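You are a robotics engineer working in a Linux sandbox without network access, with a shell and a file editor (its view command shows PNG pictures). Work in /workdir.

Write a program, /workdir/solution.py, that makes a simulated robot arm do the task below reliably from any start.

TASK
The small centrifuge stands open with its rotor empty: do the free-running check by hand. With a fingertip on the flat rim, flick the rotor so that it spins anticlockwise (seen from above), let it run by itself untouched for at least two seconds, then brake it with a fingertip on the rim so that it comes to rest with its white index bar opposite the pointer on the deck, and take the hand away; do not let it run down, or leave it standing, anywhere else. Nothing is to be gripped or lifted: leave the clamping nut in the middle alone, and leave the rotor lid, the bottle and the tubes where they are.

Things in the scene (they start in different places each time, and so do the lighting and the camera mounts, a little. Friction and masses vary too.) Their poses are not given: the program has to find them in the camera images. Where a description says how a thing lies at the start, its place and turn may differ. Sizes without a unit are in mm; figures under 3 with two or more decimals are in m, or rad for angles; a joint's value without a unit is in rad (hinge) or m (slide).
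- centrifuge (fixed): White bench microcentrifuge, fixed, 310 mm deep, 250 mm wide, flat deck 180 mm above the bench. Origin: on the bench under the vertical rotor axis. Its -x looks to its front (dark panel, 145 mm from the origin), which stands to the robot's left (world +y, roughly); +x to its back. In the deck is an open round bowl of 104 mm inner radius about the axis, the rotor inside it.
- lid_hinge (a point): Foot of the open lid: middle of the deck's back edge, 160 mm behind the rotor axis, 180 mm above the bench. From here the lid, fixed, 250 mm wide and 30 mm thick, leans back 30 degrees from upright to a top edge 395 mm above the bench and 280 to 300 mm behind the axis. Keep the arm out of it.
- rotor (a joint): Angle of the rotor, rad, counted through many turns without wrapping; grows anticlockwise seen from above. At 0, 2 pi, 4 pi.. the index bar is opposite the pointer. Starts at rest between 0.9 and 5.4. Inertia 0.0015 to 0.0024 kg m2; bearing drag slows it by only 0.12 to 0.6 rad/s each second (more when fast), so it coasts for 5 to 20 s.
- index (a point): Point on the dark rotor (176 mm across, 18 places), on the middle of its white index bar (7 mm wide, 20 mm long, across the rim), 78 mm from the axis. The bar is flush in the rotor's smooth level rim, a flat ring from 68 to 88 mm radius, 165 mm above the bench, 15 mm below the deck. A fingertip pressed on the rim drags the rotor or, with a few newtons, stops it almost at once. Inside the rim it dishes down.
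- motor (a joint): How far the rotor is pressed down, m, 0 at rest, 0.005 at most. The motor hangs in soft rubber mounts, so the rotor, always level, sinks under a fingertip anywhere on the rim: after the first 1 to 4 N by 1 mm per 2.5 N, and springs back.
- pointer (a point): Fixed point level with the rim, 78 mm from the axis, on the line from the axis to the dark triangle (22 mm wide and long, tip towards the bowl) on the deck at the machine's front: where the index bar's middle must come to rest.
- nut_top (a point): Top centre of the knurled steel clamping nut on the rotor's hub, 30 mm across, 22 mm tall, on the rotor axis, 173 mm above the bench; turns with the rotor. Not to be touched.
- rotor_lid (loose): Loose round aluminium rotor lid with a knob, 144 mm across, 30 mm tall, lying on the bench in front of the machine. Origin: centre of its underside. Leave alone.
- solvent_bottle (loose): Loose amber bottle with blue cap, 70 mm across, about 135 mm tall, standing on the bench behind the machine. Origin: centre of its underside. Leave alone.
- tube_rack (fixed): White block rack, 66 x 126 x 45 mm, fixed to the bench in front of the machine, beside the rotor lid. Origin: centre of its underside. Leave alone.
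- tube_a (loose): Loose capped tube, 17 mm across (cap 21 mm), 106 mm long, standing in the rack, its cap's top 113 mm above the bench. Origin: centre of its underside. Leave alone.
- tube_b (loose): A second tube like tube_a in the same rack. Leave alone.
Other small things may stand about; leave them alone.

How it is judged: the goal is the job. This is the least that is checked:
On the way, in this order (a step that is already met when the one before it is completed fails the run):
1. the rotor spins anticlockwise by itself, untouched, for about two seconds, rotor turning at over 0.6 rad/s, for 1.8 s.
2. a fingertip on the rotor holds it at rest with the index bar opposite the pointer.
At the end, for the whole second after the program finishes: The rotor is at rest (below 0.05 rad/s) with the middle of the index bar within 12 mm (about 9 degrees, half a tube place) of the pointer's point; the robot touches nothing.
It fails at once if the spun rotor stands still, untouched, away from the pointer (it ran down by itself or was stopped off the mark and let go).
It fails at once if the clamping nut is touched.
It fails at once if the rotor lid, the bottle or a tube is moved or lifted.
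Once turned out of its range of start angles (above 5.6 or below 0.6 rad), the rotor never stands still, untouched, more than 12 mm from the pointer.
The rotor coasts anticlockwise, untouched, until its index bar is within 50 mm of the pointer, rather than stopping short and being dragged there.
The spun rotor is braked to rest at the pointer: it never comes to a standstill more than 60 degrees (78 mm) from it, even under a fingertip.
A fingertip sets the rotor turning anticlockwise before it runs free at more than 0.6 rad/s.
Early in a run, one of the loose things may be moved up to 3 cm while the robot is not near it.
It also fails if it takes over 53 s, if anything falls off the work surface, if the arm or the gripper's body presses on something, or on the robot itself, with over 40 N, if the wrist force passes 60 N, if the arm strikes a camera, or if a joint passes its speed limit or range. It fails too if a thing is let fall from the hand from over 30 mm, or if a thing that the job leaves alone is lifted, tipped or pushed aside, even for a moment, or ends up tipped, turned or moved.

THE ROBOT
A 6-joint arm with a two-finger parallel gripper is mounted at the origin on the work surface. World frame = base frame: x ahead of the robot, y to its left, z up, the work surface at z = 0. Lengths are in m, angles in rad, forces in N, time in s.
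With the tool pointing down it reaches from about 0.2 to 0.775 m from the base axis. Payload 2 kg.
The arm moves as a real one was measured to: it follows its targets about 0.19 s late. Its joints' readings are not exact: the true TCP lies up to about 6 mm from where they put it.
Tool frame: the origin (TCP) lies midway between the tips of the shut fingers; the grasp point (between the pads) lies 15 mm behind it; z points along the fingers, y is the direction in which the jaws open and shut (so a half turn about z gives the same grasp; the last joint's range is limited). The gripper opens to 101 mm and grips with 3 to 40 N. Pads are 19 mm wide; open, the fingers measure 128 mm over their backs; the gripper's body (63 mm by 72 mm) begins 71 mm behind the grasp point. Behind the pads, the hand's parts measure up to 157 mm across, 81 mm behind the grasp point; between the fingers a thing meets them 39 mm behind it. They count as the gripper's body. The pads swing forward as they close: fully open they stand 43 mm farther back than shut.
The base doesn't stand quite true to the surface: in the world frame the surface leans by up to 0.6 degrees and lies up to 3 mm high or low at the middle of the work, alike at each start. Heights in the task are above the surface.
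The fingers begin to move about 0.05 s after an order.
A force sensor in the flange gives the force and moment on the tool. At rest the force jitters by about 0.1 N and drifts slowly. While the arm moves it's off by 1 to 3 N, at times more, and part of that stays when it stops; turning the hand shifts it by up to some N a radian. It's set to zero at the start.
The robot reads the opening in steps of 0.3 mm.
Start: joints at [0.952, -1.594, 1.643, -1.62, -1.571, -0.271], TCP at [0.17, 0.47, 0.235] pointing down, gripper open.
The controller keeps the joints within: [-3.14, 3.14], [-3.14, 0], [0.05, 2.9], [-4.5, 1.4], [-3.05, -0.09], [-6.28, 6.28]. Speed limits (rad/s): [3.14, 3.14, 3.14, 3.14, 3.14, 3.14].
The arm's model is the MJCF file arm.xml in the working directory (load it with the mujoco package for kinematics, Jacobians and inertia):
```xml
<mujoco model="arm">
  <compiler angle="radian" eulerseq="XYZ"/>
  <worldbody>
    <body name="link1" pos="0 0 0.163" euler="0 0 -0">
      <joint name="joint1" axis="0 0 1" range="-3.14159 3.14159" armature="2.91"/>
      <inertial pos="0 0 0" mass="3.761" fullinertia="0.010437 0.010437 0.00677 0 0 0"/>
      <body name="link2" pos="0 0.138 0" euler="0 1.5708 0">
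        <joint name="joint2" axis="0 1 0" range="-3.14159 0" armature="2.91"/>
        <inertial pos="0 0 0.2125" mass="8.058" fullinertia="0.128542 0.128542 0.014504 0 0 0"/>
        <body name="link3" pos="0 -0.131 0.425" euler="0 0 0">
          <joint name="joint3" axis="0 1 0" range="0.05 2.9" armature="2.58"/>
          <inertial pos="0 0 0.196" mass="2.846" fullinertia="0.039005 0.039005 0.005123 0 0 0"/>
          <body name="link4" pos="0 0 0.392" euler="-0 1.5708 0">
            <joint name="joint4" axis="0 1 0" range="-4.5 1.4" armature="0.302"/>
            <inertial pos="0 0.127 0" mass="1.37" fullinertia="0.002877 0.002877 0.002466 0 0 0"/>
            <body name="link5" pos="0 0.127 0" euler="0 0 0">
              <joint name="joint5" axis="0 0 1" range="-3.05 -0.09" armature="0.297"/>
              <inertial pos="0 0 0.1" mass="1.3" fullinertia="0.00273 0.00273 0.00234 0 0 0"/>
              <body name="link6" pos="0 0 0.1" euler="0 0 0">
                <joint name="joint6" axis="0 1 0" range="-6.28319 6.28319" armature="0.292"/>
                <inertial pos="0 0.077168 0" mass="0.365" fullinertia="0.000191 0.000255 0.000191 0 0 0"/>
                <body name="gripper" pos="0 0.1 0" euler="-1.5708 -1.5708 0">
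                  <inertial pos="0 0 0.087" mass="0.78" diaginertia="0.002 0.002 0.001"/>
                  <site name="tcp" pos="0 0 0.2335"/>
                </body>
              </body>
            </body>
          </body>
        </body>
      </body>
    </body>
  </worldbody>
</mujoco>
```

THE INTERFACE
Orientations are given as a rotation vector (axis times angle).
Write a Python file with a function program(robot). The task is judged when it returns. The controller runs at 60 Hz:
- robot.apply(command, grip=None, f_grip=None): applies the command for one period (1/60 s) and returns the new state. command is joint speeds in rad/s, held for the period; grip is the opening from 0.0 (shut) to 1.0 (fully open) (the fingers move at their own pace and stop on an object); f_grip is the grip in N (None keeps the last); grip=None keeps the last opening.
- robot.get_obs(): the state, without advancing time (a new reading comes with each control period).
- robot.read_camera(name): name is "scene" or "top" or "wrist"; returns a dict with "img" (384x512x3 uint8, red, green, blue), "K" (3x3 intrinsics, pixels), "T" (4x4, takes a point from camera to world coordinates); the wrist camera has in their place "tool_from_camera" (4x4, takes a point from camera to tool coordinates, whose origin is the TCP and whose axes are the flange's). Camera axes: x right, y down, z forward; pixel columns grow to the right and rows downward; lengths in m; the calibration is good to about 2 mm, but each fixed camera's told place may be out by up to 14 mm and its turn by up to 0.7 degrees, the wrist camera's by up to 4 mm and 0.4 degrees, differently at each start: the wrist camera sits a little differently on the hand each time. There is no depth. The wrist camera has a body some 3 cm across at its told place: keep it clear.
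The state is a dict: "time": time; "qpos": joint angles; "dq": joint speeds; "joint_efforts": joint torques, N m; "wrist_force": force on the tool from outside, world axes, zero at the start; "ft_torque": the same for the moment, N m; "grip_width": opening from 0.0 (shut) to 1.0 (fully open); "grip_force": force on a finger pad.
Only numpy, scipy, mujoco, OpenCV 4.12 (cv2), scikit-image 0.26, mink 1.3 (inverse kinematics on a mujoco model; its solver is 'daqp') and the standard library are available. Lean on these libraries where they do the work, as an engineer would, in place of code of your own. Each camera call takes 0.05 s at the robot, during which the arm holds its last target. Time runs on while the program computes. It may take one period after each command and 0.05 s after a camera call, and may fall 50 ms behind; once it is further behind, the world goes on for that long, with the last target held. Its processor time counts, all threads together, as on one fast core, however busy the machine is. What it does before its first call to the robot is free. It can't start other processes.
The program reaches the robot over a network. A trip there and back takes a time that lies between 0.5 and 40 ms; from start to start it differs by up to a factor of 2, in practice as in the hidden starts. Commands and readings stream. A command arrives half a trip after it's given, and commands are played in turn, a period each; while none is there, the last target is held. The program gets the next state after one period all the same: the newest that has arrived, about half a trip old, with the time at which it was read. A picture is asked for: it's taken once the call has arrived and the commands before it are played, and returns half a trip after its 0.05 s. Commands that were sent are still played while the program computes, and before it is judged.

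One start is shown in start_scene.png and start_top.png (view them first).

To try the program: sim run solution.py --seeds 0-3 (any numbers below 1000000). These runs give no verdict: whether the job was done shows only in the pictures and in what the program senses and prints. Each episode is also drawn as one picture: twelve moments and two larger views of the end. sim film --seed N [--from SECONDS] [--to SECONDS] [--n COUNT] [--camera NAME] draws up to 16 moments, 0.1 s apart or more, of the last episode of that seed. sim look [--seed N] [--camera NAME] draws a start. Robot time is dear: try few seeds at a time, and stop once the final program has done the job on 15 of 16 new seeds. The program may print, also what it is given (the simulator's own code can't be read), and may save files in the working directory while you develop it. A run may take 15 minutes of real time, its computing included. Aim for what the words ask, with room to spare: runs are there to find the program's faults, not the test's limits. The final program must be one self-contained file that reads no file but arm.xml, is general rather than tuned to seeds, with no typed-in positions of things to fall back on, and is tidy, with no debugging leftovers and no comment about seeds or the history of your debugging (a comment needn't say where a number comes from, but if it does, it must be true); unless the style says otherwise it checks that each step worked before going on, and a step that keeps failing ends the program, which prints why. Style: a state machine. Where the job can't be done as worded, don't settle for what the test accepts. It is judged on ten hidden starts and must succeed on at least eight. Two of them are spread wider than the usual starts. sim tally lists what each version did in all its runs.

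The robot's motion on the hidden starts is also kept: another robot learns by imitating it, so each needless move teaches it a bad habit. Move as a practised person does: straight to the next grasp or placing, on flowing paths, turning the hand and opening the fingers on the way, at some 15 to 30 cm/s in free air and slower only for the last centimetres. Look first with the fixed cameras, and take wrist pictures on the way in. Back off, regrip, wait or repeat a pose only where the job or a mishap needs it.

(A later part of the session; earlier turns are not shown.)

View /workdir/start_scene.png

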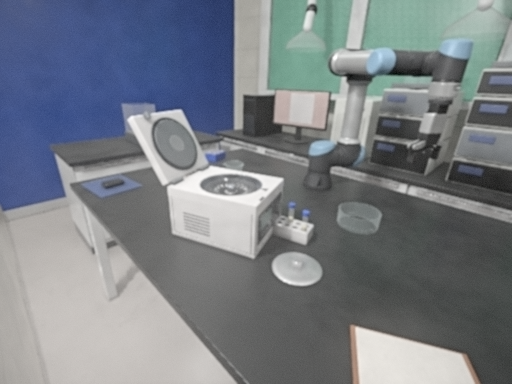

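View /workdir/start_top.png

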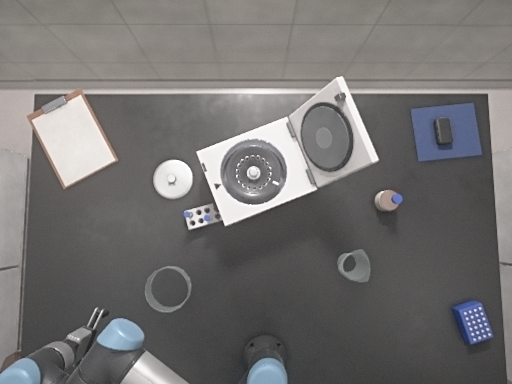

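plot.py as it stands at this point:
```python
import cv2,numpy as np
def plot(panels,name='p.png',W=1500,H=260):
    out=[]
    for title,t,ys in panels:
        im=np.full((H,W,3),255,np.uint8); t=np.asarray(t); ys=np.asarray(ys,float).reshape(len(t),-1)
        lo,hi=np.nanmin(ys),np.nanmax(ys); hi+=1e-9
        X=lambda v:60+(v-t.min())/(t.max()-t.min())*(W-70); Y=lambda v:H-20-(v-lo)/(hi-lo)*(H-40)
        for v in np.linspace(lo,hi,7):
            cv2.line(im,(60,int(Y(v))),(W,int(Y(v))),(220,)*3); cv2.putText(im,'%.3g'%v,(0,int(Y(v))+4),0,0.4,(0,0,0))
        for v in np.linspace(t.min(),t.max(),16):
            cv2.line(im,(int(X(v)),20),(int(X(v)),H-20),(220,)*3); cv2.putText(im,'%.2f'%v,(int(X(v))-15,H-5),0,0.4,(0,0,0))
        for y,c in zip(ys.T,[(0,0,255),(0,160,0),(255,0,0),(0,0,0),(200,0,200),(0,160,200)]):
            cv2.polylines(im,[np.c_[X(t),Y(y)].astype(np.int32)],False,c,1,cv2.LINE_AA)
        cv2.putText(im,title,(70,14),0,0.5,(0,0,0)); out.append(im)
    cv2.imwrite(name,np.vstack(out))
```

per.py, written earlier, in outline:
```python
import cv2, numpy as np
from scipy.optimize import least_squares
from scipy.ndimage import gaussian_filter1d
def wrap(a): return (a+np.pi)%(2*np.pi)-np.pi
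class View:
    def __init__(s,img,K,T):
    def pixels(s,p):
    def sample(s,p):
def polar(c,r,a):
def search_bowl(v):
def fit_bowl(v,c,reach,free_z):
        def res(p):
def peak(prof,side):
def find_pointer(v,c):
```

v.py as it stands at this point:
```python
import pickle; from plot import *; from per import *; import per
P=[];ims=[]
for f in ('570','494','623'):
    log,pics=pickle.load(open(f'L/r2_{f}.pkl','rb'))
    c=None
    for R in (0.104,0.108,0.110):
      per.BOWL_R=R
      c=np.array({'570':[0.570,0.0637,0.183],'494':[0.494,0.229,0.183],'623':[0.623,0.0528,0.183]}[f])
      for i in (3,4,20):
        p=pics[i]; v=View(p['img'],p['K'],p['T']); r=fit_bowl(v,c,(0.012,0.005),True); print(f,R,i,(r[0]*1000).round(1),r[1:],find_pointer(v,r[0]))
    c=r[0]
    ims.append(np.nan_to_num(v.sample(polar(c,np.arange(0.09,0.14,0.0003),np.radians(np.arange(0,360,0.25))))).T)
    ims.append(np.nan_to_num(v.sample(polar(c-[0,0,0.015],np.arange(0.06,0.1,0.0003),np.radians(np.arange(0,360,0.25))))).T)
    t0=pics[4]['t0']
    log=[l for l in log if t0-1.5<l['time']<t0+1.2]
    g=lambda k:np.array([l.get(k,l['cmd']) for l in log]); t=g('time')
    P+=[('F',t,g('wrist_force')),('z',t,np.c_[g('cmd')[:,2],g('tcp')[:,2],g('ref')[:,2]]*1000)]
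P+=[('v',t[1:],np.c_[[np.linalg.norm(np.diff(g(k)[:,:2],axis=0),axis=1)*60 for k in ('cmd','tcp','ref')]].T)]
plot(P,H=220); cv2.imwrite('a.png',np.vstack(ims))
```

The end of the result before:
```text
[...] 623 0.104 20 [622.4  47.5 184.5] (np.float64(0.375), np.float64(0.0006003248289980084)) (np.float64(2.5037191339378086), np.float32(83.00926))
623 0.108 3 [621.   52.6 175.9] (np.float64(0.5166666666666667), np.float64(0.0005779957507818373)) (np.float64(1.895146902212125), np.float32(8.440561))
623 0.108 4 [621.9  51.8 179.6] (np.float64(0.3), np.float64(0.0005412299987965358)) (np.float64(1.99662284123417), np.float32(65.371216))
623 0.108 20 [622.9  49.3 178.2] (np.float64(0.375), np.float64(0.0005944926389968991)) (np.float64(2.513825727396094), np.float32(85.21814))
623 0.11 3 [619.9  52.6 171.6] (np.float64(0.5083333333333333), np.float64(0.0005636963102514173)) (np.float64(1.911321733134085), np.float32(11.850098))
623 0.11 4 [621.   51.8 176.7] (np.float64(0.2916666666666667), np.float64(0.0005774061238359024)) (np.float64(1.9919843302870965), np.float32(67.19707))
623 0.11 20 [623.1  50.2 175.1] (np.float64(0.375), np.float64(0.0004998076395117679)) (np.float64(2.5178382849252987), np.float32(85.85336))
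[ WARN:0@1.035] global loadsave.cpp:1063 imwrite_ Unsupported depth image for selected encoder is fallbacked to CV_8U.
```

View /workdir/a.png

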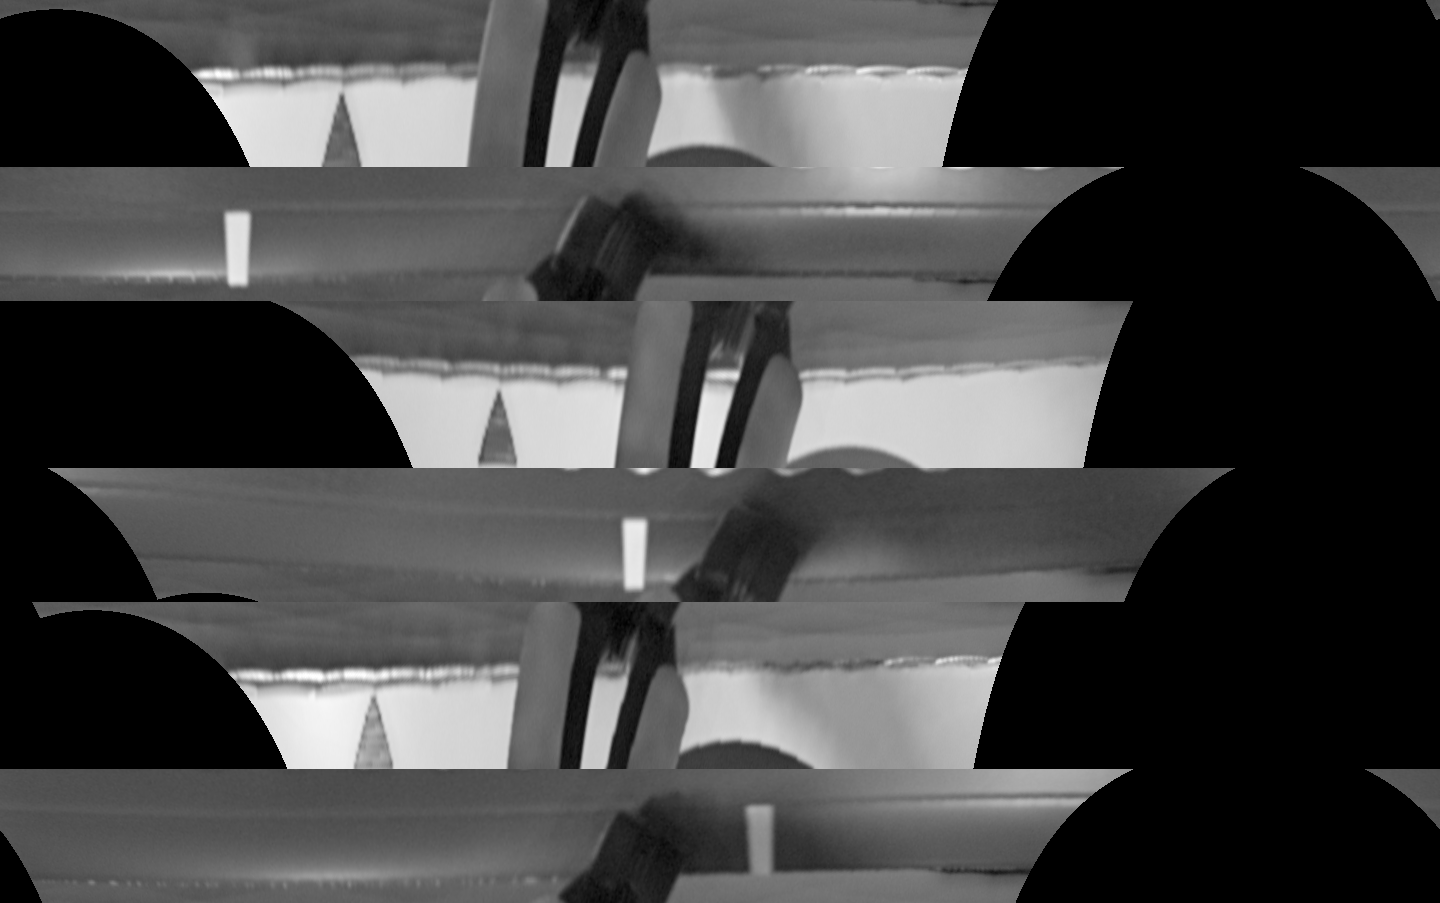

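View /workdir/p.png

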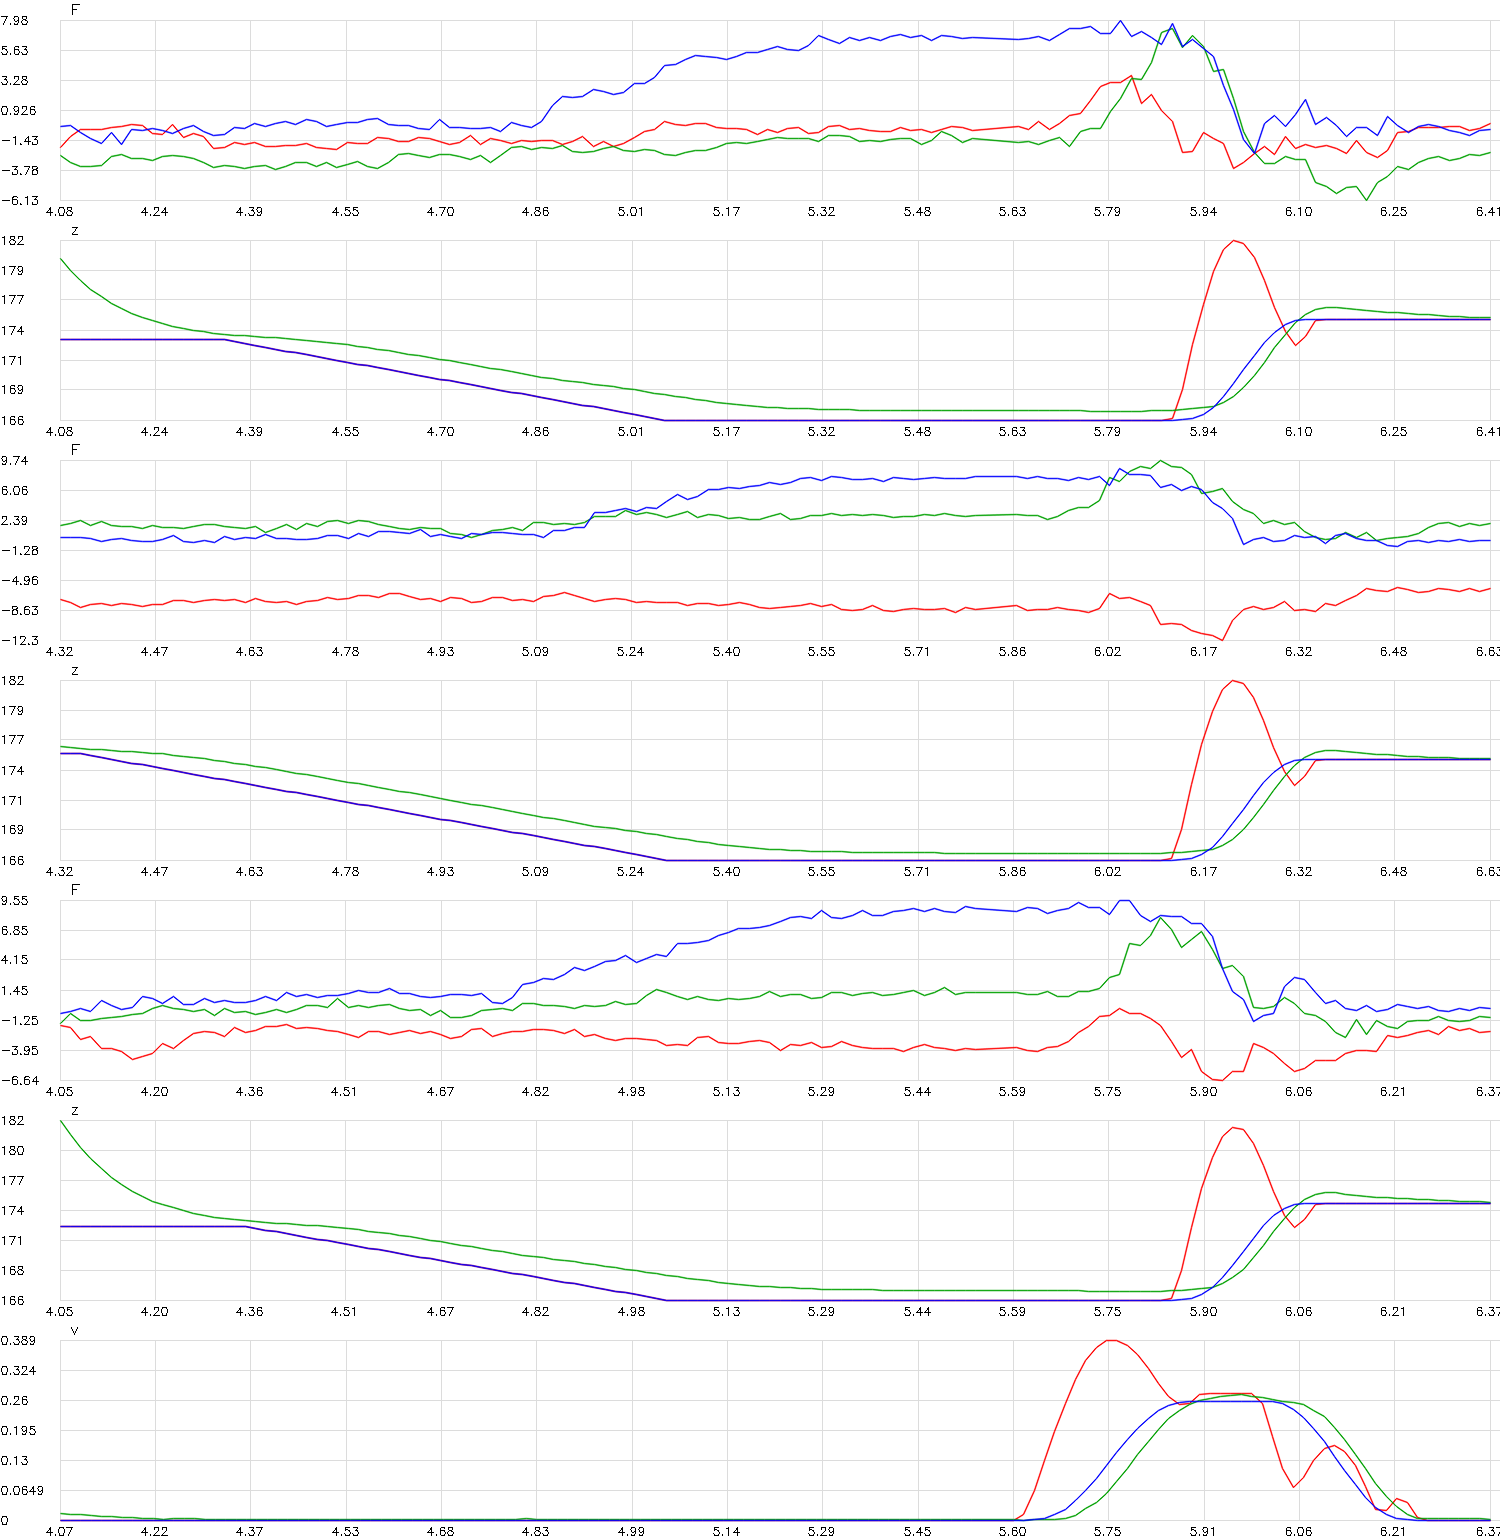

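```bash
cd /workdir; cat > v.py <<'E'
import pickle; from plot import *; from per import *; import per
def fit2(v,c,reach,R):
    a=np.arange(0,2*np.pi,np.radians(1.5))
    for w in reach:
        r=R+np.arange(-w,w,0.0004); P=polar(c,r,a)
        g=v.sample(P)
        d=np.nan_to_num(gaussian_filter1d(g,1.5,axis=1,order=1)/g)
        pk=(d[:,1:-1]>0.012)&(d[:,1:-1]>=d[:,2:])&(d[:,1:-1]>d[:,:-2])
        j=len(r)-2-pk[:,::-1].argmax(1)
        ok=pk.any(1)&(g[:,-1]>0.7*np.nanpercentile(g[:,-1],80))
        pts=P[np.arange(len(a)),j][ok]
        o=v.T[:3,3]; ray=(pts-o)/(pts-o)[:,2:]
        res=lambda p:np.linalg.norm((o+ray*(p[2]-o[2]))[:,:2]-p[:2],axis=1)-R
        f=least_squares(res,c,loss='cauchy',f_scale=0.001); c=f.x
    return c,round((np.abs(f.fun)<0.0015).sum()/len(a),2),round(ok.mean(),2),np.median(np.abs(f.fun)).round(5)
P=[]
for f in ('570','494','623'):
    log,pics=pickle.load(open(f'L/r2_{f}.pkl','rb'))
    for R in (0.108,):
      c=np.array({'570':[0.570,0.0637,0.183],'494':[0.494,0.229,0.183],'623':[0.623,0.0528,0.183]}[f])
      for i in (2,3,4,20,30,40):
        p=pics[i]; T=p['T']
        v=View(p['img'],p['K'],T); r=fit2(v,c,(0.012,0.006,0.004),R); print(f,R,i,(r[0]*1000).round(1),r[1:])
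    c=r[0]; M=[]
    for p in pics[5:]:
        v=View(p['img'],p['K'],p['T']); M.append((p['obs']['time']-0.05,*find_bar(v,c)))
    M=np.array(M); print(M[:,2].round(0)); M=M[M[:,2]>50]; t=M[:,0]-pics[5]['t0']+0.35
    th=[M[0,1]]; w=3.2
    for i in range(1,len(t)):
        pr=th[-1]+w*(t[i]-t[i-1]); th.append(pr+wrap(M[i,1]-pr)); w=(th[-1]-th[-2])/(t[i]-t[i-1])
    th=np.array(th)
    def mod(p,t): k=p[2]/p[3]; return p[0]+(p[1]+k)*(1-np.exp(-p[3]*t))/p[3]-k*t
    ok=np.r_[True,np.diff(th)>0.01]
    r=least_squares(lambda p:(mod(p,t)-th)[ok],[th[0]-1,3,0.1,0.05]); print(r.x,r.fun.std(),t[ok][-1])
    P+=[('w',t[1:],np.diff(th)/np.diff(t)),('res deg',t[ok],np.degrees(r.fun))]
plot(P,H=200)
E
python3 v.py
```

View /workdir/p.png

```text
570 0.108 2 [571.1  56.8 180.1] (np.float64(0.53), np.float64(0.59), np.float64(0.0004))
570 0.108 3 [568.4  62.2 179.9] (np.float64(0.56), np.float64(0.6), np.float64(0.00038))
570 0.108 4 [568.   63.2 180.3] (np.float64(0.33), np.float64(0.4), np.float64(0.0004))
570 0.108 20 [570.4  61.7 183.6] (np.float64(0.34), np.float64(0.37), np.float64(0.00038))
570 0.108 30 [570.3  61.7 183.6] (np.float64(0.33), np.float64(0.36), np.float64(0.0004))
570 0.108 40 [570.3  61.7 183.5] (np.float64(0.33), np.float64(0.36), np.float64(0.00037))
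[  1.   1.   3.   2.   2.   2.   4.   2.   2.  80. 121. 127. 136. 141.
 139. 134. 129. 128. 127. 126. 125. 123. 121. 111.   3.   2.   1.  43.
  67.  88. 104. 118. 120. 120. 118. 115. 114.   2.   3.   1.   2.   2.
   1.   2.   3.   2.   3.   1.   3.   3.   2.   1.   3. 119. 123. 127.
 131. 135. 140. 140. 136. 132. 130. 128. 127. 128. 126. 125. 124. 123.
 123. 117.   1.   2.  82. 118. 119. 115.  28.   2.   1.   2.   3.   1.
   2.   2.   2. 121. 129. 138. 140. 134. 130. 127. 126. 125. 123. 121.
 113.  43.   1.   4.  10.  73.  77.  95. 113.]
[-2.65016495  3.55631251  0.17104244  0.06610401] 0.014796731053121787 9.225
494 0.108 2 [493.7 225.  179. ] (np.float64(0.51), np.float64(0.53), np.float64(0.0004))
494 0.108 3 [492.4 229.1 179.5] (np.float64(0.6), np.float64(0.61), np.float64(0.00039))
494 0.108 4 [491.7 229.4 179.9] (np.float64(0.41), np.float64(0.41), np.float64(0.00038))
494 0.108 20 [492.6 229.5 181.5] (np.float64(0.41), np.float64(0.42), np.float64(0.00036))
494 0.108 30 [492.7 229.4 181.5] (np.float64(0.42), np.float64(0.42), np.float64(0.00037))
494 0.108 40 [492.6 229.4 181.5] (np.float64(0.41), np.float64(0.42), np.float64(0.00037))
[  3.   3.   4. 118. 119. 119. 119. 121. 123. 125. 128. 128. 131. 133.
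 135. 136. 138.   3.   3.   2.  62. 103.  95.  84.  85.  91.  90.  85.
  80.  79.   3.   3.   3.   3.   4.   3.   2.   5.   4.   3.   4.   4.
   3.  68. 118. 118. 119. 118. 120. 121. 124. 124. 126. 127. 130. 131.
 133. 133. 135. 137. 137. 134.   3.   3.   2.   2.  64. 100. 102.  91.
  82.  86.  89.  80.   2.   4.   4.   4.   4.   3.  87. 120. 119. 121.
 124. 127. 130. 134. 137. 138.   3.   3.  64. 103.  89.  86.  92.  91.
  82.  81.   3.   3.   4.   4.   4.   4.   3.]
[-1.03101823  3.62443509  0.15391916  0.06677379] 0.004401057482778914 8.158399999999999
623 0.108 2 [625.6  43.7 179.4] (np.float64(0.52), np.float64(0.56), np.float64(0.0004))
623 0.108 3 [622.3  50.1 179.3] (np.float64(0.53), np.float64(0.61), np.float64(0.00044))
623 0.108 4 [622.5  51.8 180.2] (np.float64(0.33), np.float64(0.4), np.float64(0.00044))
623 0.108 20 [624.4  50.7 182.1] (np.float64(0.33), np.float64(0.36), np.float64(0.00035))
623 0.108 30 [624.5  50.7 182.3] (np.float64(0.34), np.float64(0.36), np.float64(0.00034))
623 0.108 40 [624.4  50.8 182.2] (np.float64(0.33), np.float64(0.36), np.float64(0.00036))
[129. 135. 144. 147. 145. 138. 133. 127. 122. 115. 105.   1.   2.  63.
  82.  89.  89.  97. 108. 113. 115. 115.   2.   1.   2.   2.   1.   2.
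   2.   2.   1.   1.   2.   1.   2.   2.   2. 115. 118. 121. 124. 128.
 132. 138. 144. 148. 148. 143. 138. 133. 129. 125. 120. 115. 106.   2.
   2.   1.  61.  78.  88.  92.  88.  95. 103. 108. 113. 117. 115. 115.
   1.   2.   2.   2.   1.   2.   2.   1. 119. 125. 135. 147. 146. 136.
 128. 118.  66.   1.  73.  91.  89. 105. 115. 115.   1.   1.   1.   1.
   2.   1.   1.   1.   2.   2.   1.   1. 111.]
[-0.28593599  3.48003049  0.13499156  0.06507056] 0.01573399188096171 9.2083
/workdir/v.py:7: RuntimeWarning: divide by zero encountered in divide
  d=np.nan_to_num(gaussian_filter1d(g,1.5,axis=1,order=1)/g)
```

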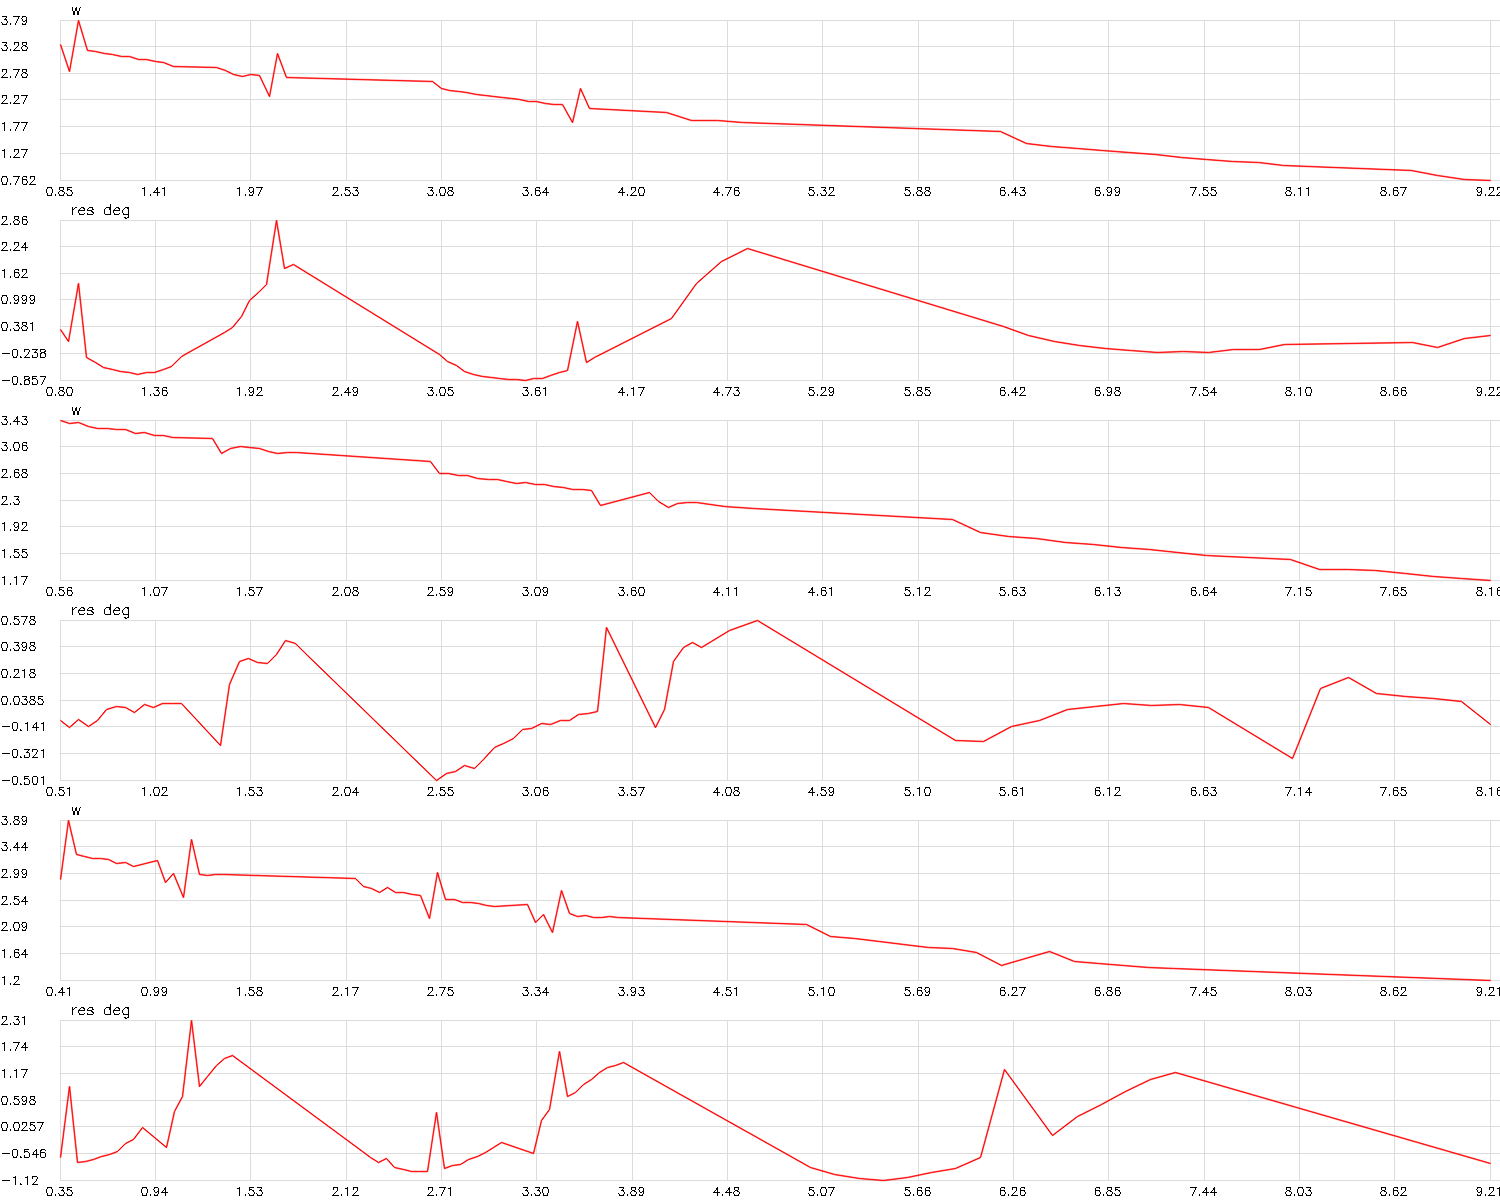

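```bash
cd /workdir; cat > solution.py <<'E'
"""Free-running check of a centrifuge rotor: flick it, let it coast, brake it on the mark.

The tips of the shut fingers serve as the fingertip. The top camera finds the machine; the
wrist camera, carried over the rotor, refines that and then times the coasting index bar.

    locate -> approach -> sight -> touch -> flick -> watch -> brake -> check -> leave
    watch -> wind_back -> flick     if the rotor would run down before the pointer
    check -> trim -> check          if it was stopped beside the mark

Bearings are angles about the rotor axis in the world frame, anticlockwise from +x.
"""
from collections import Counter, deque

import cv2
import mink
import mujoco
import numpy as np
from scipy.interpolate import CubicHermiteSpline
from scipy.ndimage import gaussian_filter1d
from scipy.optimize import brentq, least_squares

TURN = 2 * np.pi
UP = np.array([0.0, 0.0, 1.0])

# Robot
DT = 1 / 60
CAMERA_TIME = 0.05
SERVO_DELAY = 0.035             # the arm follows its targets after this delay ...
SERVO_LAGS = (0.097, 0.053)     # ... and through these two first-order lags
TRAVEL_SPEED = 0.21             # mean speed in free air
TURN_SPEED = 1.3                # mean turning speed of the hand
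FORCE_LIMIT = 30.0

# Machine
DECK_HEIGHT = 0.180
RIM_DEPTH = 0.015               # below the deck
RIM_RADIUS = 0.078
LIP_RADIUS = 0.108              # outer edge of the steel lip round the bowl

# Fingertip; heights count from where it presses on the rim with TOUCH_FORCE
TOUCH_FORCE = 4.0
TOUCH_SPEED = 0.012
PRESS_DEPTH = 0.0014
HOVER_HEIGHT = 0.0075

# Flick: an arc along the rim that starts by the pointer and ends where the brake goes on
FLICK_ARC = np.radians(70)
FLICK_END = np.radians(73)      # past the pointer
FLICK_PHASES = (0.76, 0.28, 0.68)   # speeding up, steady, slowing; in units of arc / top speed

# Coasting; drag (a, b) slows the rotor by a + b * speed
USUAL_DRAG = (0.17, 0.066)
WORST_DRAG = (0.30, 0.10)
SHORTEST_COAST = 6.7            # rad
FREE_RUN_TIME = 2.2
ARRIVAL_SPEED = 0.7             # to be left at the pointer under the worst drag
STALL_SPEED = 0.4

# Braking
BRAKE_STROKE_TIME = 0.2
BRAKE_STOP_TIME = 0.135         # into the stroke: the rotor rests where it would have been then
TRIM_ABOVE = np.radians(4.0)
ACCEPT_WITHIN = np.radians(7.0)

MAX_TRIES = 4
TIME_LIMIT = 48.0


class Failure(Exception):
    """The job cannot go on."""


def wrap(angle):
    return (angle + np.pi) % TURN - np.pi


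def direction(bearing):
    return np.array([np.cos(bearing), np.sin(bearing), 0.0])


def ease(u):
    """Minimum-jerk step from 0 to 1 as u goes from 0 to 1."""
    u = np.clip(u, 0.0, 1.0)
    return u ** 3 * (10 - 15 * u + 6 * u ** 2)


def eased_ramp(t, duration):
    """Integral of ease(t / duration) over t."""
    u = np.clip(t / duration, 0.0, 1.0)
    return duration * u ** 4 * (2.5 - 3 * u + u ** 2) + max(t - duration, 0.0)


# ---------------------------------------------------------------- vision

def polar_grid(centre, bearings, radii):
    """Level grid of world points: one row per bearing, one column per radius."""
    x, y = np.outer(np.cos(bearings), radii), np.outer(np.sin(bearings), radii)
    return centre + np.stack([x, y, np.zeros_like(x)], axis=-1)


class View:
    """A picture, with the pose of its camera and the time it was taken."""

    def __init__(self, frame, pose, time):
        self.grey = cv2.cvtColor(frame["img"], cv2.COLOR_RGB2GRAY).astype(np.float32)
        self.K, self.pose, self.time = np.asarray(frame["K"]), np.asarray(pose), time

    def sample(self, points):
        """Brightness at a grid of world points; NaN outside the picture."""
        seen = (points - self.pose[:3, 3]) @ self.pose[:3, :3] @ self.K.T
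        pixels = (seen[..., :2] / np.maximum(seen[..., 2:], 1e-6)).astype(np.float32)
        return cv2.remap(self.grey, pixels, None, cv2.INTER_LINEAR,
                         borderMode=cv2.BORDER_CONSTANT, borderValue=np.nan)

    def search_bowl(self):
        """Rough centre of the bowl: the dark disc of its size in a white surround."""
        step = 0.004
        x, y = np.meshgrid(np.arange(0.0, 0.95, step), np.arange(-0.7, 0.7, step))
        plane = np.stack([x, y, np.full_like(x, DECK_HEIGHT)], axis=-1)
        ticks = np.arange(-32, 33) * step
        radius = np.hypot(*np.meshgrid(ticks, ticks))
        dark = (radius > 0.070) & (radius < 0.098)
        white = (radius > 0.108) & (radius < 0.122)
        score = cv2.filter2D(np.nan_to_num(self.sample(plane)), -1,
                             white / white.sum() - dark / dark.sum())
        return plane[np.unravel_index(score.argmax(), score.shape)]

    def fit_bowl(self, centre, reaches, fit_height=False):
        """Centre of the bowl at deck level, from its lip; None if too little of it is seen.

        Each pass looks for the lip within the next of `reaches` of the circle so far.
        """
        bearings = np.radians(np.arange(0, 360, 1.5))
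        eye = self.pose[:3, 3]
        free = 3 if fit_height else 2
        for reach in reaches:
            grid = polar_grid(centre, bearings, LIP_RADIUS + np.arange(-reach, reach, 0.0004))
            grey = self.sample(grid) + 1.0
            rise = np.nan_to_num(gaussian_filter1d(grey, 1.5, axis=1, order=1) / grey)
            inner = rise[:, 1:-1]
            edges = (inner > 0.012) & (inner >= rise[:, 2:]) & (inner > rise[:, :-2])
            outermost = inner.shape[1] - edges[:, ::-1].argmax(axis=1)
            outside = np.nan_to_num(grey[:, -1])
            on_deck = edges.any(axis=1) & (outside > 0.7 * np.percentile(outside, 88))
            if on_deck.mean() < 0.15:
                return None
            rays = grid[on_deck, outermost[on_deck]] - eye
            rays /= rays[:, 2:]

            def misfit(x):
                c = np.r_[x, centre[free:]]
                return np.linalg.norm(eye + rays * (c[2] - eye[2]) - c, axis=1) - LIP_RADIUS

            fit = least_squares(misfit, centre[:free], loss="cauchy", f_scale=0.001)
            centre = np.r_[fit.x, centre[free:]]
        return centre if np.sum(np.abs(fit.fun) < 0.0025) > 0.2 * len(bearings) else None

    def find_pointer(self, centre, near=None):
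        """Bearing of the dark triangle on the deck, or None."""
        grey = self.sample(polar_grid(centre, self.BEARINGS, np.linspace(0.120, 0.130, 7)))
        darkness = -grey.mean(axis=1)
        if near is not None:
            darkness[np.abs(wrap(self.BEARINGS - near)) > np.radians(20)] = np.nan
        return self._peak(darkness, flank=16, contrast=20)

    def find_bar(self, centre):
        """Bearing of the white index bar on the rim, or None."""
        radii = RIM_RADIUS + np.linspace(-0.006, 0.006, 7)
        grey = self.sample(polar_grid(centre - RIM_DEPTH * UP, self.BEARINGS, radii))
        return self._peak(grey.min(axis=1), flank=12, contrast=35)

    BEARINGS = np.radians(np.arange(0, 360, 0.5))

    def _peak(self, profile, flank, contrast):
        """Middle of the narrow peak that stands highest above both its flanks."""
        smooth = gaussian_filter1d(profile, 1.5, mode="wrap")
        height = np.nan_to_num(smooth - np.maximum(np.roll(smooth, flank), np.roll(smooth, -flank)))
        top = height.argmax()
        if height[top] < contrast:
            return None
        span = np.arange(top - flank, top + flank + 1)
        weights = np.nan_to_num(smooth[span % len(smooth)] - smooth[top] + 0.6 * height[top])
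        return np.average(span, weights=weights.clip(0)) * self.BEARINGS[1]


# ---------------------------------------------------------------- the coasting rotor

def coasting_angle(speed, final_speed, drag):
    """Angle through which the rotor coasts from one speed down to another."""
    a, b = drag
    return (speed - final_speed) / b - a / b ** 2 * np.log((a + b * speed) / (a + b * final_speed))


class Coast:
    """The index bar's bearing over time, fitted to its sightings since the rotor was let go."""

    PRIOR_SPREAD = np.array([1.0, 0.08, 0.02])      # speed and the two drag terms
    SIGHTING_SPREAD = 0.015

    def __init__(self, release_time, speed):
        self.release_time = release_time
        self.prior = np.array([speed, *USUAL_DRAG])
        self.params = np.r_[0.0, self.prior]
        self.times, self.bearings = [], []

    def bearing(self, time, params=None):
        start, speed, a, b = self.params if params is None else params
        t = np.minimum(time - self.release_time, np.log1p(b * speed / a) / b)
        return start - (speed + a / b) * np.expm1(-b * t) / b - a / b * t

    def time_at_speed(self, final_speed):
        _, speed, a, b = self.params
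        return self.release_time + np.log((a + b * speed) / (a + b * final_speed)) / b

    def speed(self, time):
        return (self.bearing(time + DT) - self.bearing(time)) / DT

    def add(self, time, bearing):
        expected = self.bearing(time)
        if not self.times:
            self.params[0] += bearing - expected
            expected = bearing
        self.times.append(time)
        self.bearings.append(expected + wrap(bearing - expected))
        times, bearings = np.array(self.times), np.array(self.bearings)

        def misfit(params):
            return np.r_[(self.bearing(times, params) - bearings) / self.SIGHTING_SPREAD,
                         (params[1:] - self.prior) / self.PRIOR_SPREAD]

        self.params = least_squares(misfit, self.params, loss="soft_l1", max_nfev=15,
                                    bounds=([-np.inf, 0.0, 0.02, 0.005], np.inf)).x

    def next_pass(self, bearing, after):
        """When the bar next passes a bearing; None if it would all but stall before."""
        start = self.bearing(after)
        goal = start + (bearing - start) % TURN
        stall = self.time_at_speed(STALL_SPEED)
        if stall <= after or self.bearing(stall) <= goal:
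            return None
        return brentq(lambda t: self.bearing(t) - goal, after, stall)


# ---------------------------------------------------------------- the arm

class Arm:
    """Moves the fingertip along paths, with the hand shut and pointing down."""

    def __init__(self, robot):
        model = mujoco.MjModel.from_xml_path("arm.xml")
        self.target, self.reading = mink.Configuration(model), mink.Configuration(model)
        self.task = mink.FrameTask("tcp", "site", position_cost=1.0, orientation_cost=1.0)
        self.limits = [mink.ConfigurationLimit(model),
                       mink.VelocityLimit(model, {f"joint{i}": 2.6 for i in range(1, 7)})]
        self.robot = robot
        self.obs = robot.get_obs()
        self.target.update(self.obs["qpos"])
        pose = self.pose(self.obs["qpos"])
        self.position, self.velocity = pose[:3, 3], np.zeros(3)
        self.heading = np.arctan2(pose[1, 0], pose[0, 0])       # of the tool's x, the camera side
        self.lifts = deque(maxlen=36)                           # latest upward forces
        self.trips = []                                         # network round trips

    def pose(self, q):
        self.reading.update(q)
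        return self.reading.get_transform_frame_to_world("tcp", "site").as_matrix()

    @property
    def clock(self):
        """Time at which a command given now begins to be played."""
        return self.obs["time"] + np.mean(self.trips)

    def lift(self):
        """Upward force on the fingertip, offset included."""
        return np.mean(list(self.lifts)[-3:])

    def earlier_lift(self):
        """The same about half a second ago."""
        return np.median(list(self.lifts)[:18])

    def look(self, camera):
        before = self.obs
        frame = self.robot.read_camera(camera)
        self.obs = self.robot.get_obs()
        time = self.obs["time"] - CAMERA_TIME
        self.trips.append(np.clip(time - before["time"], 0.0, 0.045))
        if camera != "wrist":
            return View(frame, frame["T"], time)
        share = self.trips[-1] / (self.trips[-1] + CAMERA_TIME)
        q = (1 - share) * before["qpos"] + share * self.obs["qpos"]
        return View(frame, self.pose(q) @ frame["tool_from_camera"], time)

    def step(self, position, guarded=True):
        """Move the target to a position during one control period."""
        c, s = np.cos(self.heading), np.sin(self.heading)
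        rotation = mink.SO3.from_matrix(np.array([[c, s, 0], [s, -c, 0], [0, 0, -1.0]]))
        self.task.set_target(mink.SE3.from_rotation_and_translation(rotation, position))
        speeds = mink.solve_ik(self.target, [self.task], DT, "daqp", damping=1e-8, limits=self.limits)
        self.target.integrate_inplace(speeds, DT)
        self.position, self.velocity = position, (position - self.position) / DT
        self.obs = self.robot.apply(speeds, grip=0.0)
        self.lifts.append(self.obs["wrist_force"][2])
        if guarded and np.linalg.norm(self.obs["wrist_force"]) > FORCE_LIMIT:
            raise Failure("the hand pressed hard on something")

    def hold(self, duration):
        for _ in range(round(duration / DT)):
            self.step(self.position)

    def glide(self, goal, duration, end_velocity=(0, 0, 0), turn=0.0, guarded=True):
        """Go on smoothly from the present velocity to a goal, turning the hand on the way."""
        path = CubicHermiteSpline([0, duration],
                                  [np.r_[self.position, self.heading], np.r_[goal, self.heading + turn]],
                                  [np.r_[self.velocity, 0], np.r_[end_velocity, 0]])
        for point in path(np.linspace(0, duration, round(duration / DT) + 1)[1:]):
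            self.heading = point[3]
            self.step(point[:3], guarded)

    def stroke(self, path, duration, start=None):
        """Trace path(t), from rest to rest, leading the targets so as to cancel the servo lags.

        The fingertip is at path(t) at time start + t. Returns start, by default the soonest.
        """
        if start is None:
            start = self.clock + SERVO_DELAY + DT
        lag_sum, lag_product = sum(SERVO_LAGS), np.prod(SERVO_LAGS)
        t = self.clock + SERVO_DELAY - start
        while t < duration + DT:
            t += DT
            back, here, ahead = path(t - DT), path(t), path(t + DT)
            self.step(here + lag_sum * (ahead - back) / (2 * DT)
                      + lag_product * (ahead - 2 * here + back) / DT ** 2)
        self.velocity = np.zeros(3)
        return start


# ---------------------------------------------------------------- the job

class FreeRunningCheck:
    """State machine: each state is a method that returns the next state, or None when done."""

    def __init__(self, robot):
        self.arm = Arm(robot)
        self.centre = None          # rotor axis at deck level
        self.pointer = None         # bearings of the pointer ...
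        self.bar = None             # ... of the index bar at the start ...
        self.finger = None          # ... and of the fingertip
        self.touch_height = None    # of the TCP when it presses on the rim with TOUCH_FORCE
        self.coast = None
        self.brake_start = None
        self.error = None           # by how much the bar stands past the pointer
        self.setbacks = Counter()

    def run(self):
        state = self.locate
        try:
            while state is not None:
                if self.arm.obs["time"] > TIME_LIMIT:
                    raise Failure("out of time")
                state = state()
        except Failure as failure:
            print(f"Gave up in state '{state.__name__}': {failure}.")
            if self.arm.position[2] < DECK_HEIGHT + 0.04:
                self.arm.velocity = np.zeros(3)
                self.arm.glide(self.arm.position + 0.08 * UP, 0.8, guarded=False)

    def setback(self, reason, state):
        """Go to a state that mends a setback, unless it keeps coming."""
        self.setbacks[reason] += 1
        if self.setbacks[reason] >= MAX_TRIES:
            raise Failure(reason)
        print(f"{self.arm.obs['time']:.1f} s: {reason}; going to '{state.__name__}'.")
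        return state

    def on_rim(self, bearing, height):
        return np.r_[self.centre[:2], height] + RIM_RADIUS * direction(bearing)

    def measure_error(self):
        """Angle of the bar past the pointer in one wrist picture, or None."""
        view = self.arm.look("wrist")
        bar, pointer = view.find_bar(self.centre), view.find_pointer(self.centre, self.pointer)
        if bar is None:
            return None
        return wrap(bar - (self.pointer if pointer is None else pointer))

    def feel_for_rim(self, lowest):
        """Lower the fingertip until it presses on the rim, and note the height."""
        arm = self.arm
        while arm.lift() - arm.earlier_lift() < TOUCH_FORCE:
            if arm.position[2] < lowest:
                raise Failure("the fingertip did not meet the rim")
            arm.step(arm.position - TOUCH_SPEED * DT * UP)
        self.touch_height = arm.pose(arm.obs["qpos"])[2, 3] + TOUCH_SPEED * DT

    # States

    def locate(self):
        """Find the bowl, the pointer and the index bar from above."""
        view = self.arm.look("top")
        self.centre = view.fit_bowl(view.search_bowl(), (0.012, 0.008))
        if self.centre is None:
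            return self.setback("the bowl was not found from above", self.locate)
        self.pointer, self.bar = view.find_pointer(self.centre), view.find_bar(self.centre)
        if self.pointer is None or self.bar is None:
            return self.setback("the pointer or the index bar was not found", self.locate)
        self.finger = self.pointer + FLICK_END - FLICK_ARC
        return self.approach

    def approach(self):
        """Sweep in over the rim, shutting the fingers and turning the camera over the rotor."""
        arm = self.arm
        above = self.on_rim(self.finger, DECK_HEIGHT + 0.05)
        distance = np.linalg.norm(above - arm.position)
        ahead = (above - arm.position) / distance
        turn = wrap(self.finger + FLICK_ARC / 2 + np.pi - arm.heading)
        arm.glide(above - 0.010 * ahead, max(distance / TRAVEL_SPEED, abs(turn) / TURN_SPEED),
                  end_velocity=0.05 * ahead - 0.05 * UP, turn=turn)
        return self.sight

    def sight(self):
        """Place the bowl afresh in a wrist picture taken on the way in."""
        centre = self.arm.look("wrist").fit_bowl(self.centre, (0.030, 0.012, 0.006, 0.004), True)
        if centre is None or np.any(np.abs(centre - self.centre) > (0.04, 0.04, 0.016)):
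            self.arm.hold(0.4)
            return self.setback("the bowl was not found from the wrist", self.sight)
        self.centre = centre
        return self.touch

    def touch(self):
        """Sink into the bowl and set the fingertip on the rim."""
        rim = self.centre[2] - RIM_DEPTH
        self.arm.glide(self.on_rim(self.finger, rim + 0.011), 0.7, end_velocity=-TOUCH_SPEED * UP)
        self.feel_for_rim(lowest=rim - 0.012)
        return self.flick

    def flick(self):
        """Sweep along the rim and lift off at speed: enough for a good lap and on to the pointer."""
        arm = self.arm
        rise, steady, fall = FLICK_PHASES
        if self.coast is None:
            bar_at_release = self.bar + FLICK_ARC * (rise + steady) / 2
        else:
            bar_at_release = self.coast.bearing(arm.clock + 0.3) + FLICK_ARC * steady
        way = SHORTEST_COAST + (self.pointer - bar_at_release - SHORTEST_COAST) % TURN
        speed = brentq(lambda w: coasting_angle(w, ARRIVAL_SPEED, WORST_DRAG) - way, ARRIVAL_SPEED, 10)
        rise, steady, fall = np.array(FLICK_PHASES) * FLICK_ARC / speed
        start, height = self.finger, arm.position[2]
        low, high = self.touch_height - PRESS_DEPTH, self.touch_height + HOVER_HEIGHT

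        def path(t):
            swept = speed * (eased_ramp(t, rise) - eased_ramp(t - rise - steady, fall))
            return self.on_rim(start + swept, height + (low - height) * ease(t / rise)
                               + (high - low) * ease((t - rise + 0.04) / 0.22))

        started = arm.stroke(path, rise + steady + fall)
        self.finger = start + FLICK_ARC
        self.coast = Coast(started + rise + 0.07, speed)
        arm.hold(0.15)
        return self.watch

    def watch(self):
        """Time the coasting bar until the brake has to go on for its pass of the pointer."""
        arm, coast = self.arm, self.coast
        view = arm.look("wrist")
        centre = view.fit_bowl(self.centre, (0.008, 0.004))
        if centre is not None:
            self.centre = centre
        pointer = view.find_pointer(self.centre, self.pointer)
        if pointer is not None:
            self.pointer = pointer
        lead = SERVO_DELAY + BRAKE_STOP_TIME
        while True:
            bar = view.find_bar(self.centre)
            if bar is not None:
                coast.add(view.time, bar)
            elapsed = view.time - coast.release_time
            if len(coast.times) >= 8:
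                soonest = max(coast.release_time + FREE_RUN_TIME, arm.clock + lead)
                passing = coast.next_pass(self.pointer, soonest)
                if passing is not None and passing - lead - arm.clock < 2.5 * CAMERA_TIME:
                    self.brake_start = passing - BRAKE_STOP_TIME
                    return self.brake
                if passing is None and coast.times[-1] - coast.times[0] > 0.6:
                    return self.setback("the rotor would run down short of the pointer", self.wind_back)
            elif elapsed > 2.5:
                return self.setback("the index bar did not come round", self.wind_back)
            if view.time > TIME_LIMIT:
                raise Failure("out of time")
            view = arm.look("wrist")

    def wind_back(self):
        """Return, clear of the rim, for another flick."""
        start, height = self.finger, self.arm.position[2]
        self.finger = start - FLICK_ARC
        self.arm.stroke(lambda t: self.on_rim(start - FLICK_ARC * ease(t / 0.6), height), 0.6)
        return self.flick

    def brake(self):
        """Press straight down on the rim just as the bar reaches the pointer."""
        arm = self.arm
        above, unloaded = arm.position, arm.obs["wrist_force"][2]
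        drop = above[2] - (self.touch_height - PRESS_DEPTH)
        arm.stroke(lambda t: above - drop * ease(t / BRAKE_STROKE_TIME) * UP,
                   BRAKE_STROKE_TIME, self.brake_start)
        arm.hold(0.1)
        while arm.lift() - unloaded < TOUCH_FORCE / 2:
            if arm.position[2] < self.touch_height - 0.008:
                raise Failure("the fingertip did not meet the rim")
            arm.step(arm.position - TOUCH_SPEED * DT * UP)
        return self.check

    def check(self):
        """With the fingertip still down, see that the rotor rests on the mark."""
        self.arm.hold(0.15)
        first = self.measure_error()
        self.arm.hold(0.15)
        self.error = self.measure_error()
        if first is None or self.error is None:
            return self.setback("the index bar is not in sight", self.check)
        if abs(self.error - first) > np.radians(0.5):
            return self.setback("the rotor still moves under the fingertip", self.check)
        if abs(self.error) > TRIM_ABOVE:
            return self.setback("the rotor rests beside the mark", self.trim)
        return self.leave

    def trim(self):
        """Ease the rotor onto the mark without letting go of it."""
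        arm = self.arm
        start, height, turn = self.finger, arm.position[2], -self.error
        offset = arm.position - self.on_rim(start, height)
        duration = 0.35 + abs(turn)
        arm.stroke(lambda t: self.on_rim(start + turn * ease(t / duration), height) + offset, duration)
        self.finger = start + turn
        return self.check

    def leave(self):
        """Lift straight off, so as not to nudge the rotor, then draw the hand away."""
        arm = self.arm
        arm.velocity = np.zeros(3)
        arm.glide(arm.position + 0.035 * UP, 0.55, end_velocity=0.15 * UP)
        arm.glide(arm.position + 0.075 * UP + 0.06 * direction(self.finger), 0.7)
        arm.hold(0.3)
        return self.confirm

    def confirm(self):
        """See that the rotor has stayed on the mark."""
        error = self.measure_error()
        if error is None:
            return self.setback("the index bar is not in sight", self.confirm)
        if abs(error) > ACCEPT_WITHIN:
            raise Failure(f"the bar has moved to {np.degrees(error):+.0f} degrees from the pointer")
        print(f"Done: the rotor rests {1000 * RIM_RADIUS * error:+.1f} mm from the pointer.")
        return None


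def program(robot):
    FreeRunningCheck(robot).run()
E
cat > devtail.py <<'E'

import pickle, functools
class Spy:
    def __init__(s,r): s.r=r; s.log=[]; s.pics=[]
    def get_obs(s): return s.r.get_obs()
    def apply(s,*a,**k):
        o=s.r.apply(*a,**k); s.log.append(dict(o,u=a[0])); return o
    def read_camera(s,n):
        c=s.r.read_camera(n); s.pics.append(dict(c,name=n,obs=s.r.get_obs())); return c
def program(robot):
    spy=Spy(robot); job=FreeRunningCheck(spy); ev=[]
    for n in 'locate approach sight touch flick watch wind_back brake check trim leave confirm'.split():
        def mk(f):
            @functools.wraps(f)
            def g():
                t0=job.arm.obs['time']; r=f(); ev.append((f.__name__,t0,None if job.centre is None else job.centre.copy(),job.pointer,job.error)); return r
            return g
        setattr(job,n,mk(getattr(job,n)))
    job.run()
    print(' '.join('%s@%.2f'%e[:2] for e in ev))
    E={}
    for e in ev: E.setdefault(e[0],e)
    print([(n,(E[n][2]*1000).round(1).tolist(),round(np.degrees(E[n][3]),1)) for n in ('locate','sight','watch') if n in E])
    if job.brake_start:
        c=job.coast; ts=job.brake_start+BRAKE_STOP_TIME; w=c.speed(ts); e=E['check'][4]
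        res=np.degrees(c.bearing(np.array(c.times))-c.bearings)
        print('touch %.1f plan %.2f fit %s n %d res %.2f/%.2f free %.2f wbrake %.2f ERR %.1f deg = %.0f ms trip %.1f'%(job.touch_height*1000,c.prior[0],c.params[1:].round(3),len(c.times),res.std(),res[-1],ts-c.release_time,w,np.degrees(e),e/w*1000,np.mean(job.arm.trips)*1000))
    keep=spy.pics[:3]+spy.pics[3:-4:6]+spy.pics[-4:]
    name='L/run_%d_%d.pkl'%tuple(abs(spy.pics[0]['T'][:2,3])*1e4); print(name)
    pickle.dump((spy.log,keep,ev),open(name,'wb'))
E
cat > t.py <<'E'
import pickle,solution as S,numpy as np,time
for k in range(6):
    d=pickle.load(open(f'd/s{k}.pkl','rb'));t=time.time()
    v=S.View(d['top'],d['top']['T'],0); c=v.fit_bowl(v.search_bowl(),(0.012,0.008)); print(c,v.find_pointer(c),v.find_bar(c),time.time()-t)
for f,c0 in {'570':[0.564,0.0537,0.18],'494':[0.480,0.238,0.18],'623':[0.633,0.051,0.18]}.items():
    log,pics=pickle.load(open(f'L/r2_{f}.pkl','rb')); a=S.Arm(type('R',(),{'get_obs':lambda s:log[0]})())
    for i in (2,3):
        p=pics[i]; t=time.time(); v=S.View(p,a.pose(p['obs0']['qpos'])@p['tool_from_camera'],0); c=v.fit_bowl(np.array(c0),(0.03,0.012,0.006,0.004),True); print(f,c,time.time()-t)
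    p=pics[8]; v=S.View(p,p['T'],0); c=v.fit_bowl(c,(0.008,0.004)); print(c,v.find_pointer(c,{'570':1.48,'494':2.13,'623':1.64}[f]))
    co=S.Coast(pics[5]['t0']-0.35,3.3); tt=[]
    for p in pics[5:75]:
        t=time.time(); b=S.View(p,p['T'],0).find_bar(c)
        if b is not None: co.add(p['obs']['time']-0.05,b)
        tt.append(time.time()-t)
    print(co.params,np.degrees(co.bearing(np.array(co.times))-co.bearings).std(),max(tt))
E
python3 t.py
```

```text
[0.47509534 0.23860555 0.18      ] 2.099222420918445 4.507903811920705 0.050127267837524414
[0.62368877 0.04411051 0.18      ] 1.4056290008620502 5.9464677447068865 0.05698251724243164
[0.56028242 0.05246519 0.18      ] 1.4538094235738808 2.782212539904082 0.04718804359436035
[0.63160949 0.05455958 0.18      ] 1.6256399823412364 5.198197125648896 0.04116034507751465
[ 0.55990568 -0.01090166  0.18      ] 1.1239104964297277 4.908885823614056 0.03354310989379883
[ 0.67717461 -0.02453099  0.18      ] 1.349184323951231 2.5069550687193396 0.04445934295654297
570 [0.56853469 0.06211654 0.18006123] 0.021122455596923828
570 [0.56841631 0.06218249 0.17994384] 0.0193173885345459
[0.56823564 0.06469818 0.17994384] 1.48900640263773
[-2.75395781  3.66081879  0.16340226  0.08210538] 0.7122689875192788 0.005881547927856445
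494 [0.49193764 0.22884737 0.17894928] 0.023267745971679688
494 [0.49237365 0.22904165 0.17955274] 0.020156383514404297
[0.49078986 0.22983376 0.17955274] 2.128051709516578
[-1.06170599  3.65821989  0.11786313  0.08273902] 0.6300325570400295 0.006041765213012695
623 [0.62234749 0.04902775 0.17935321] 0.013903617858886719
623 [0.62225007 0.05008939 0.17935787] 0.013777732849121094
[0.62247426 0.05255521 0.17935787] 1.6324267142443527
[-0.29555326  3.48199756  0.10359192  0.07493863] 0.6153142379518671 0.0031261444091796875
```

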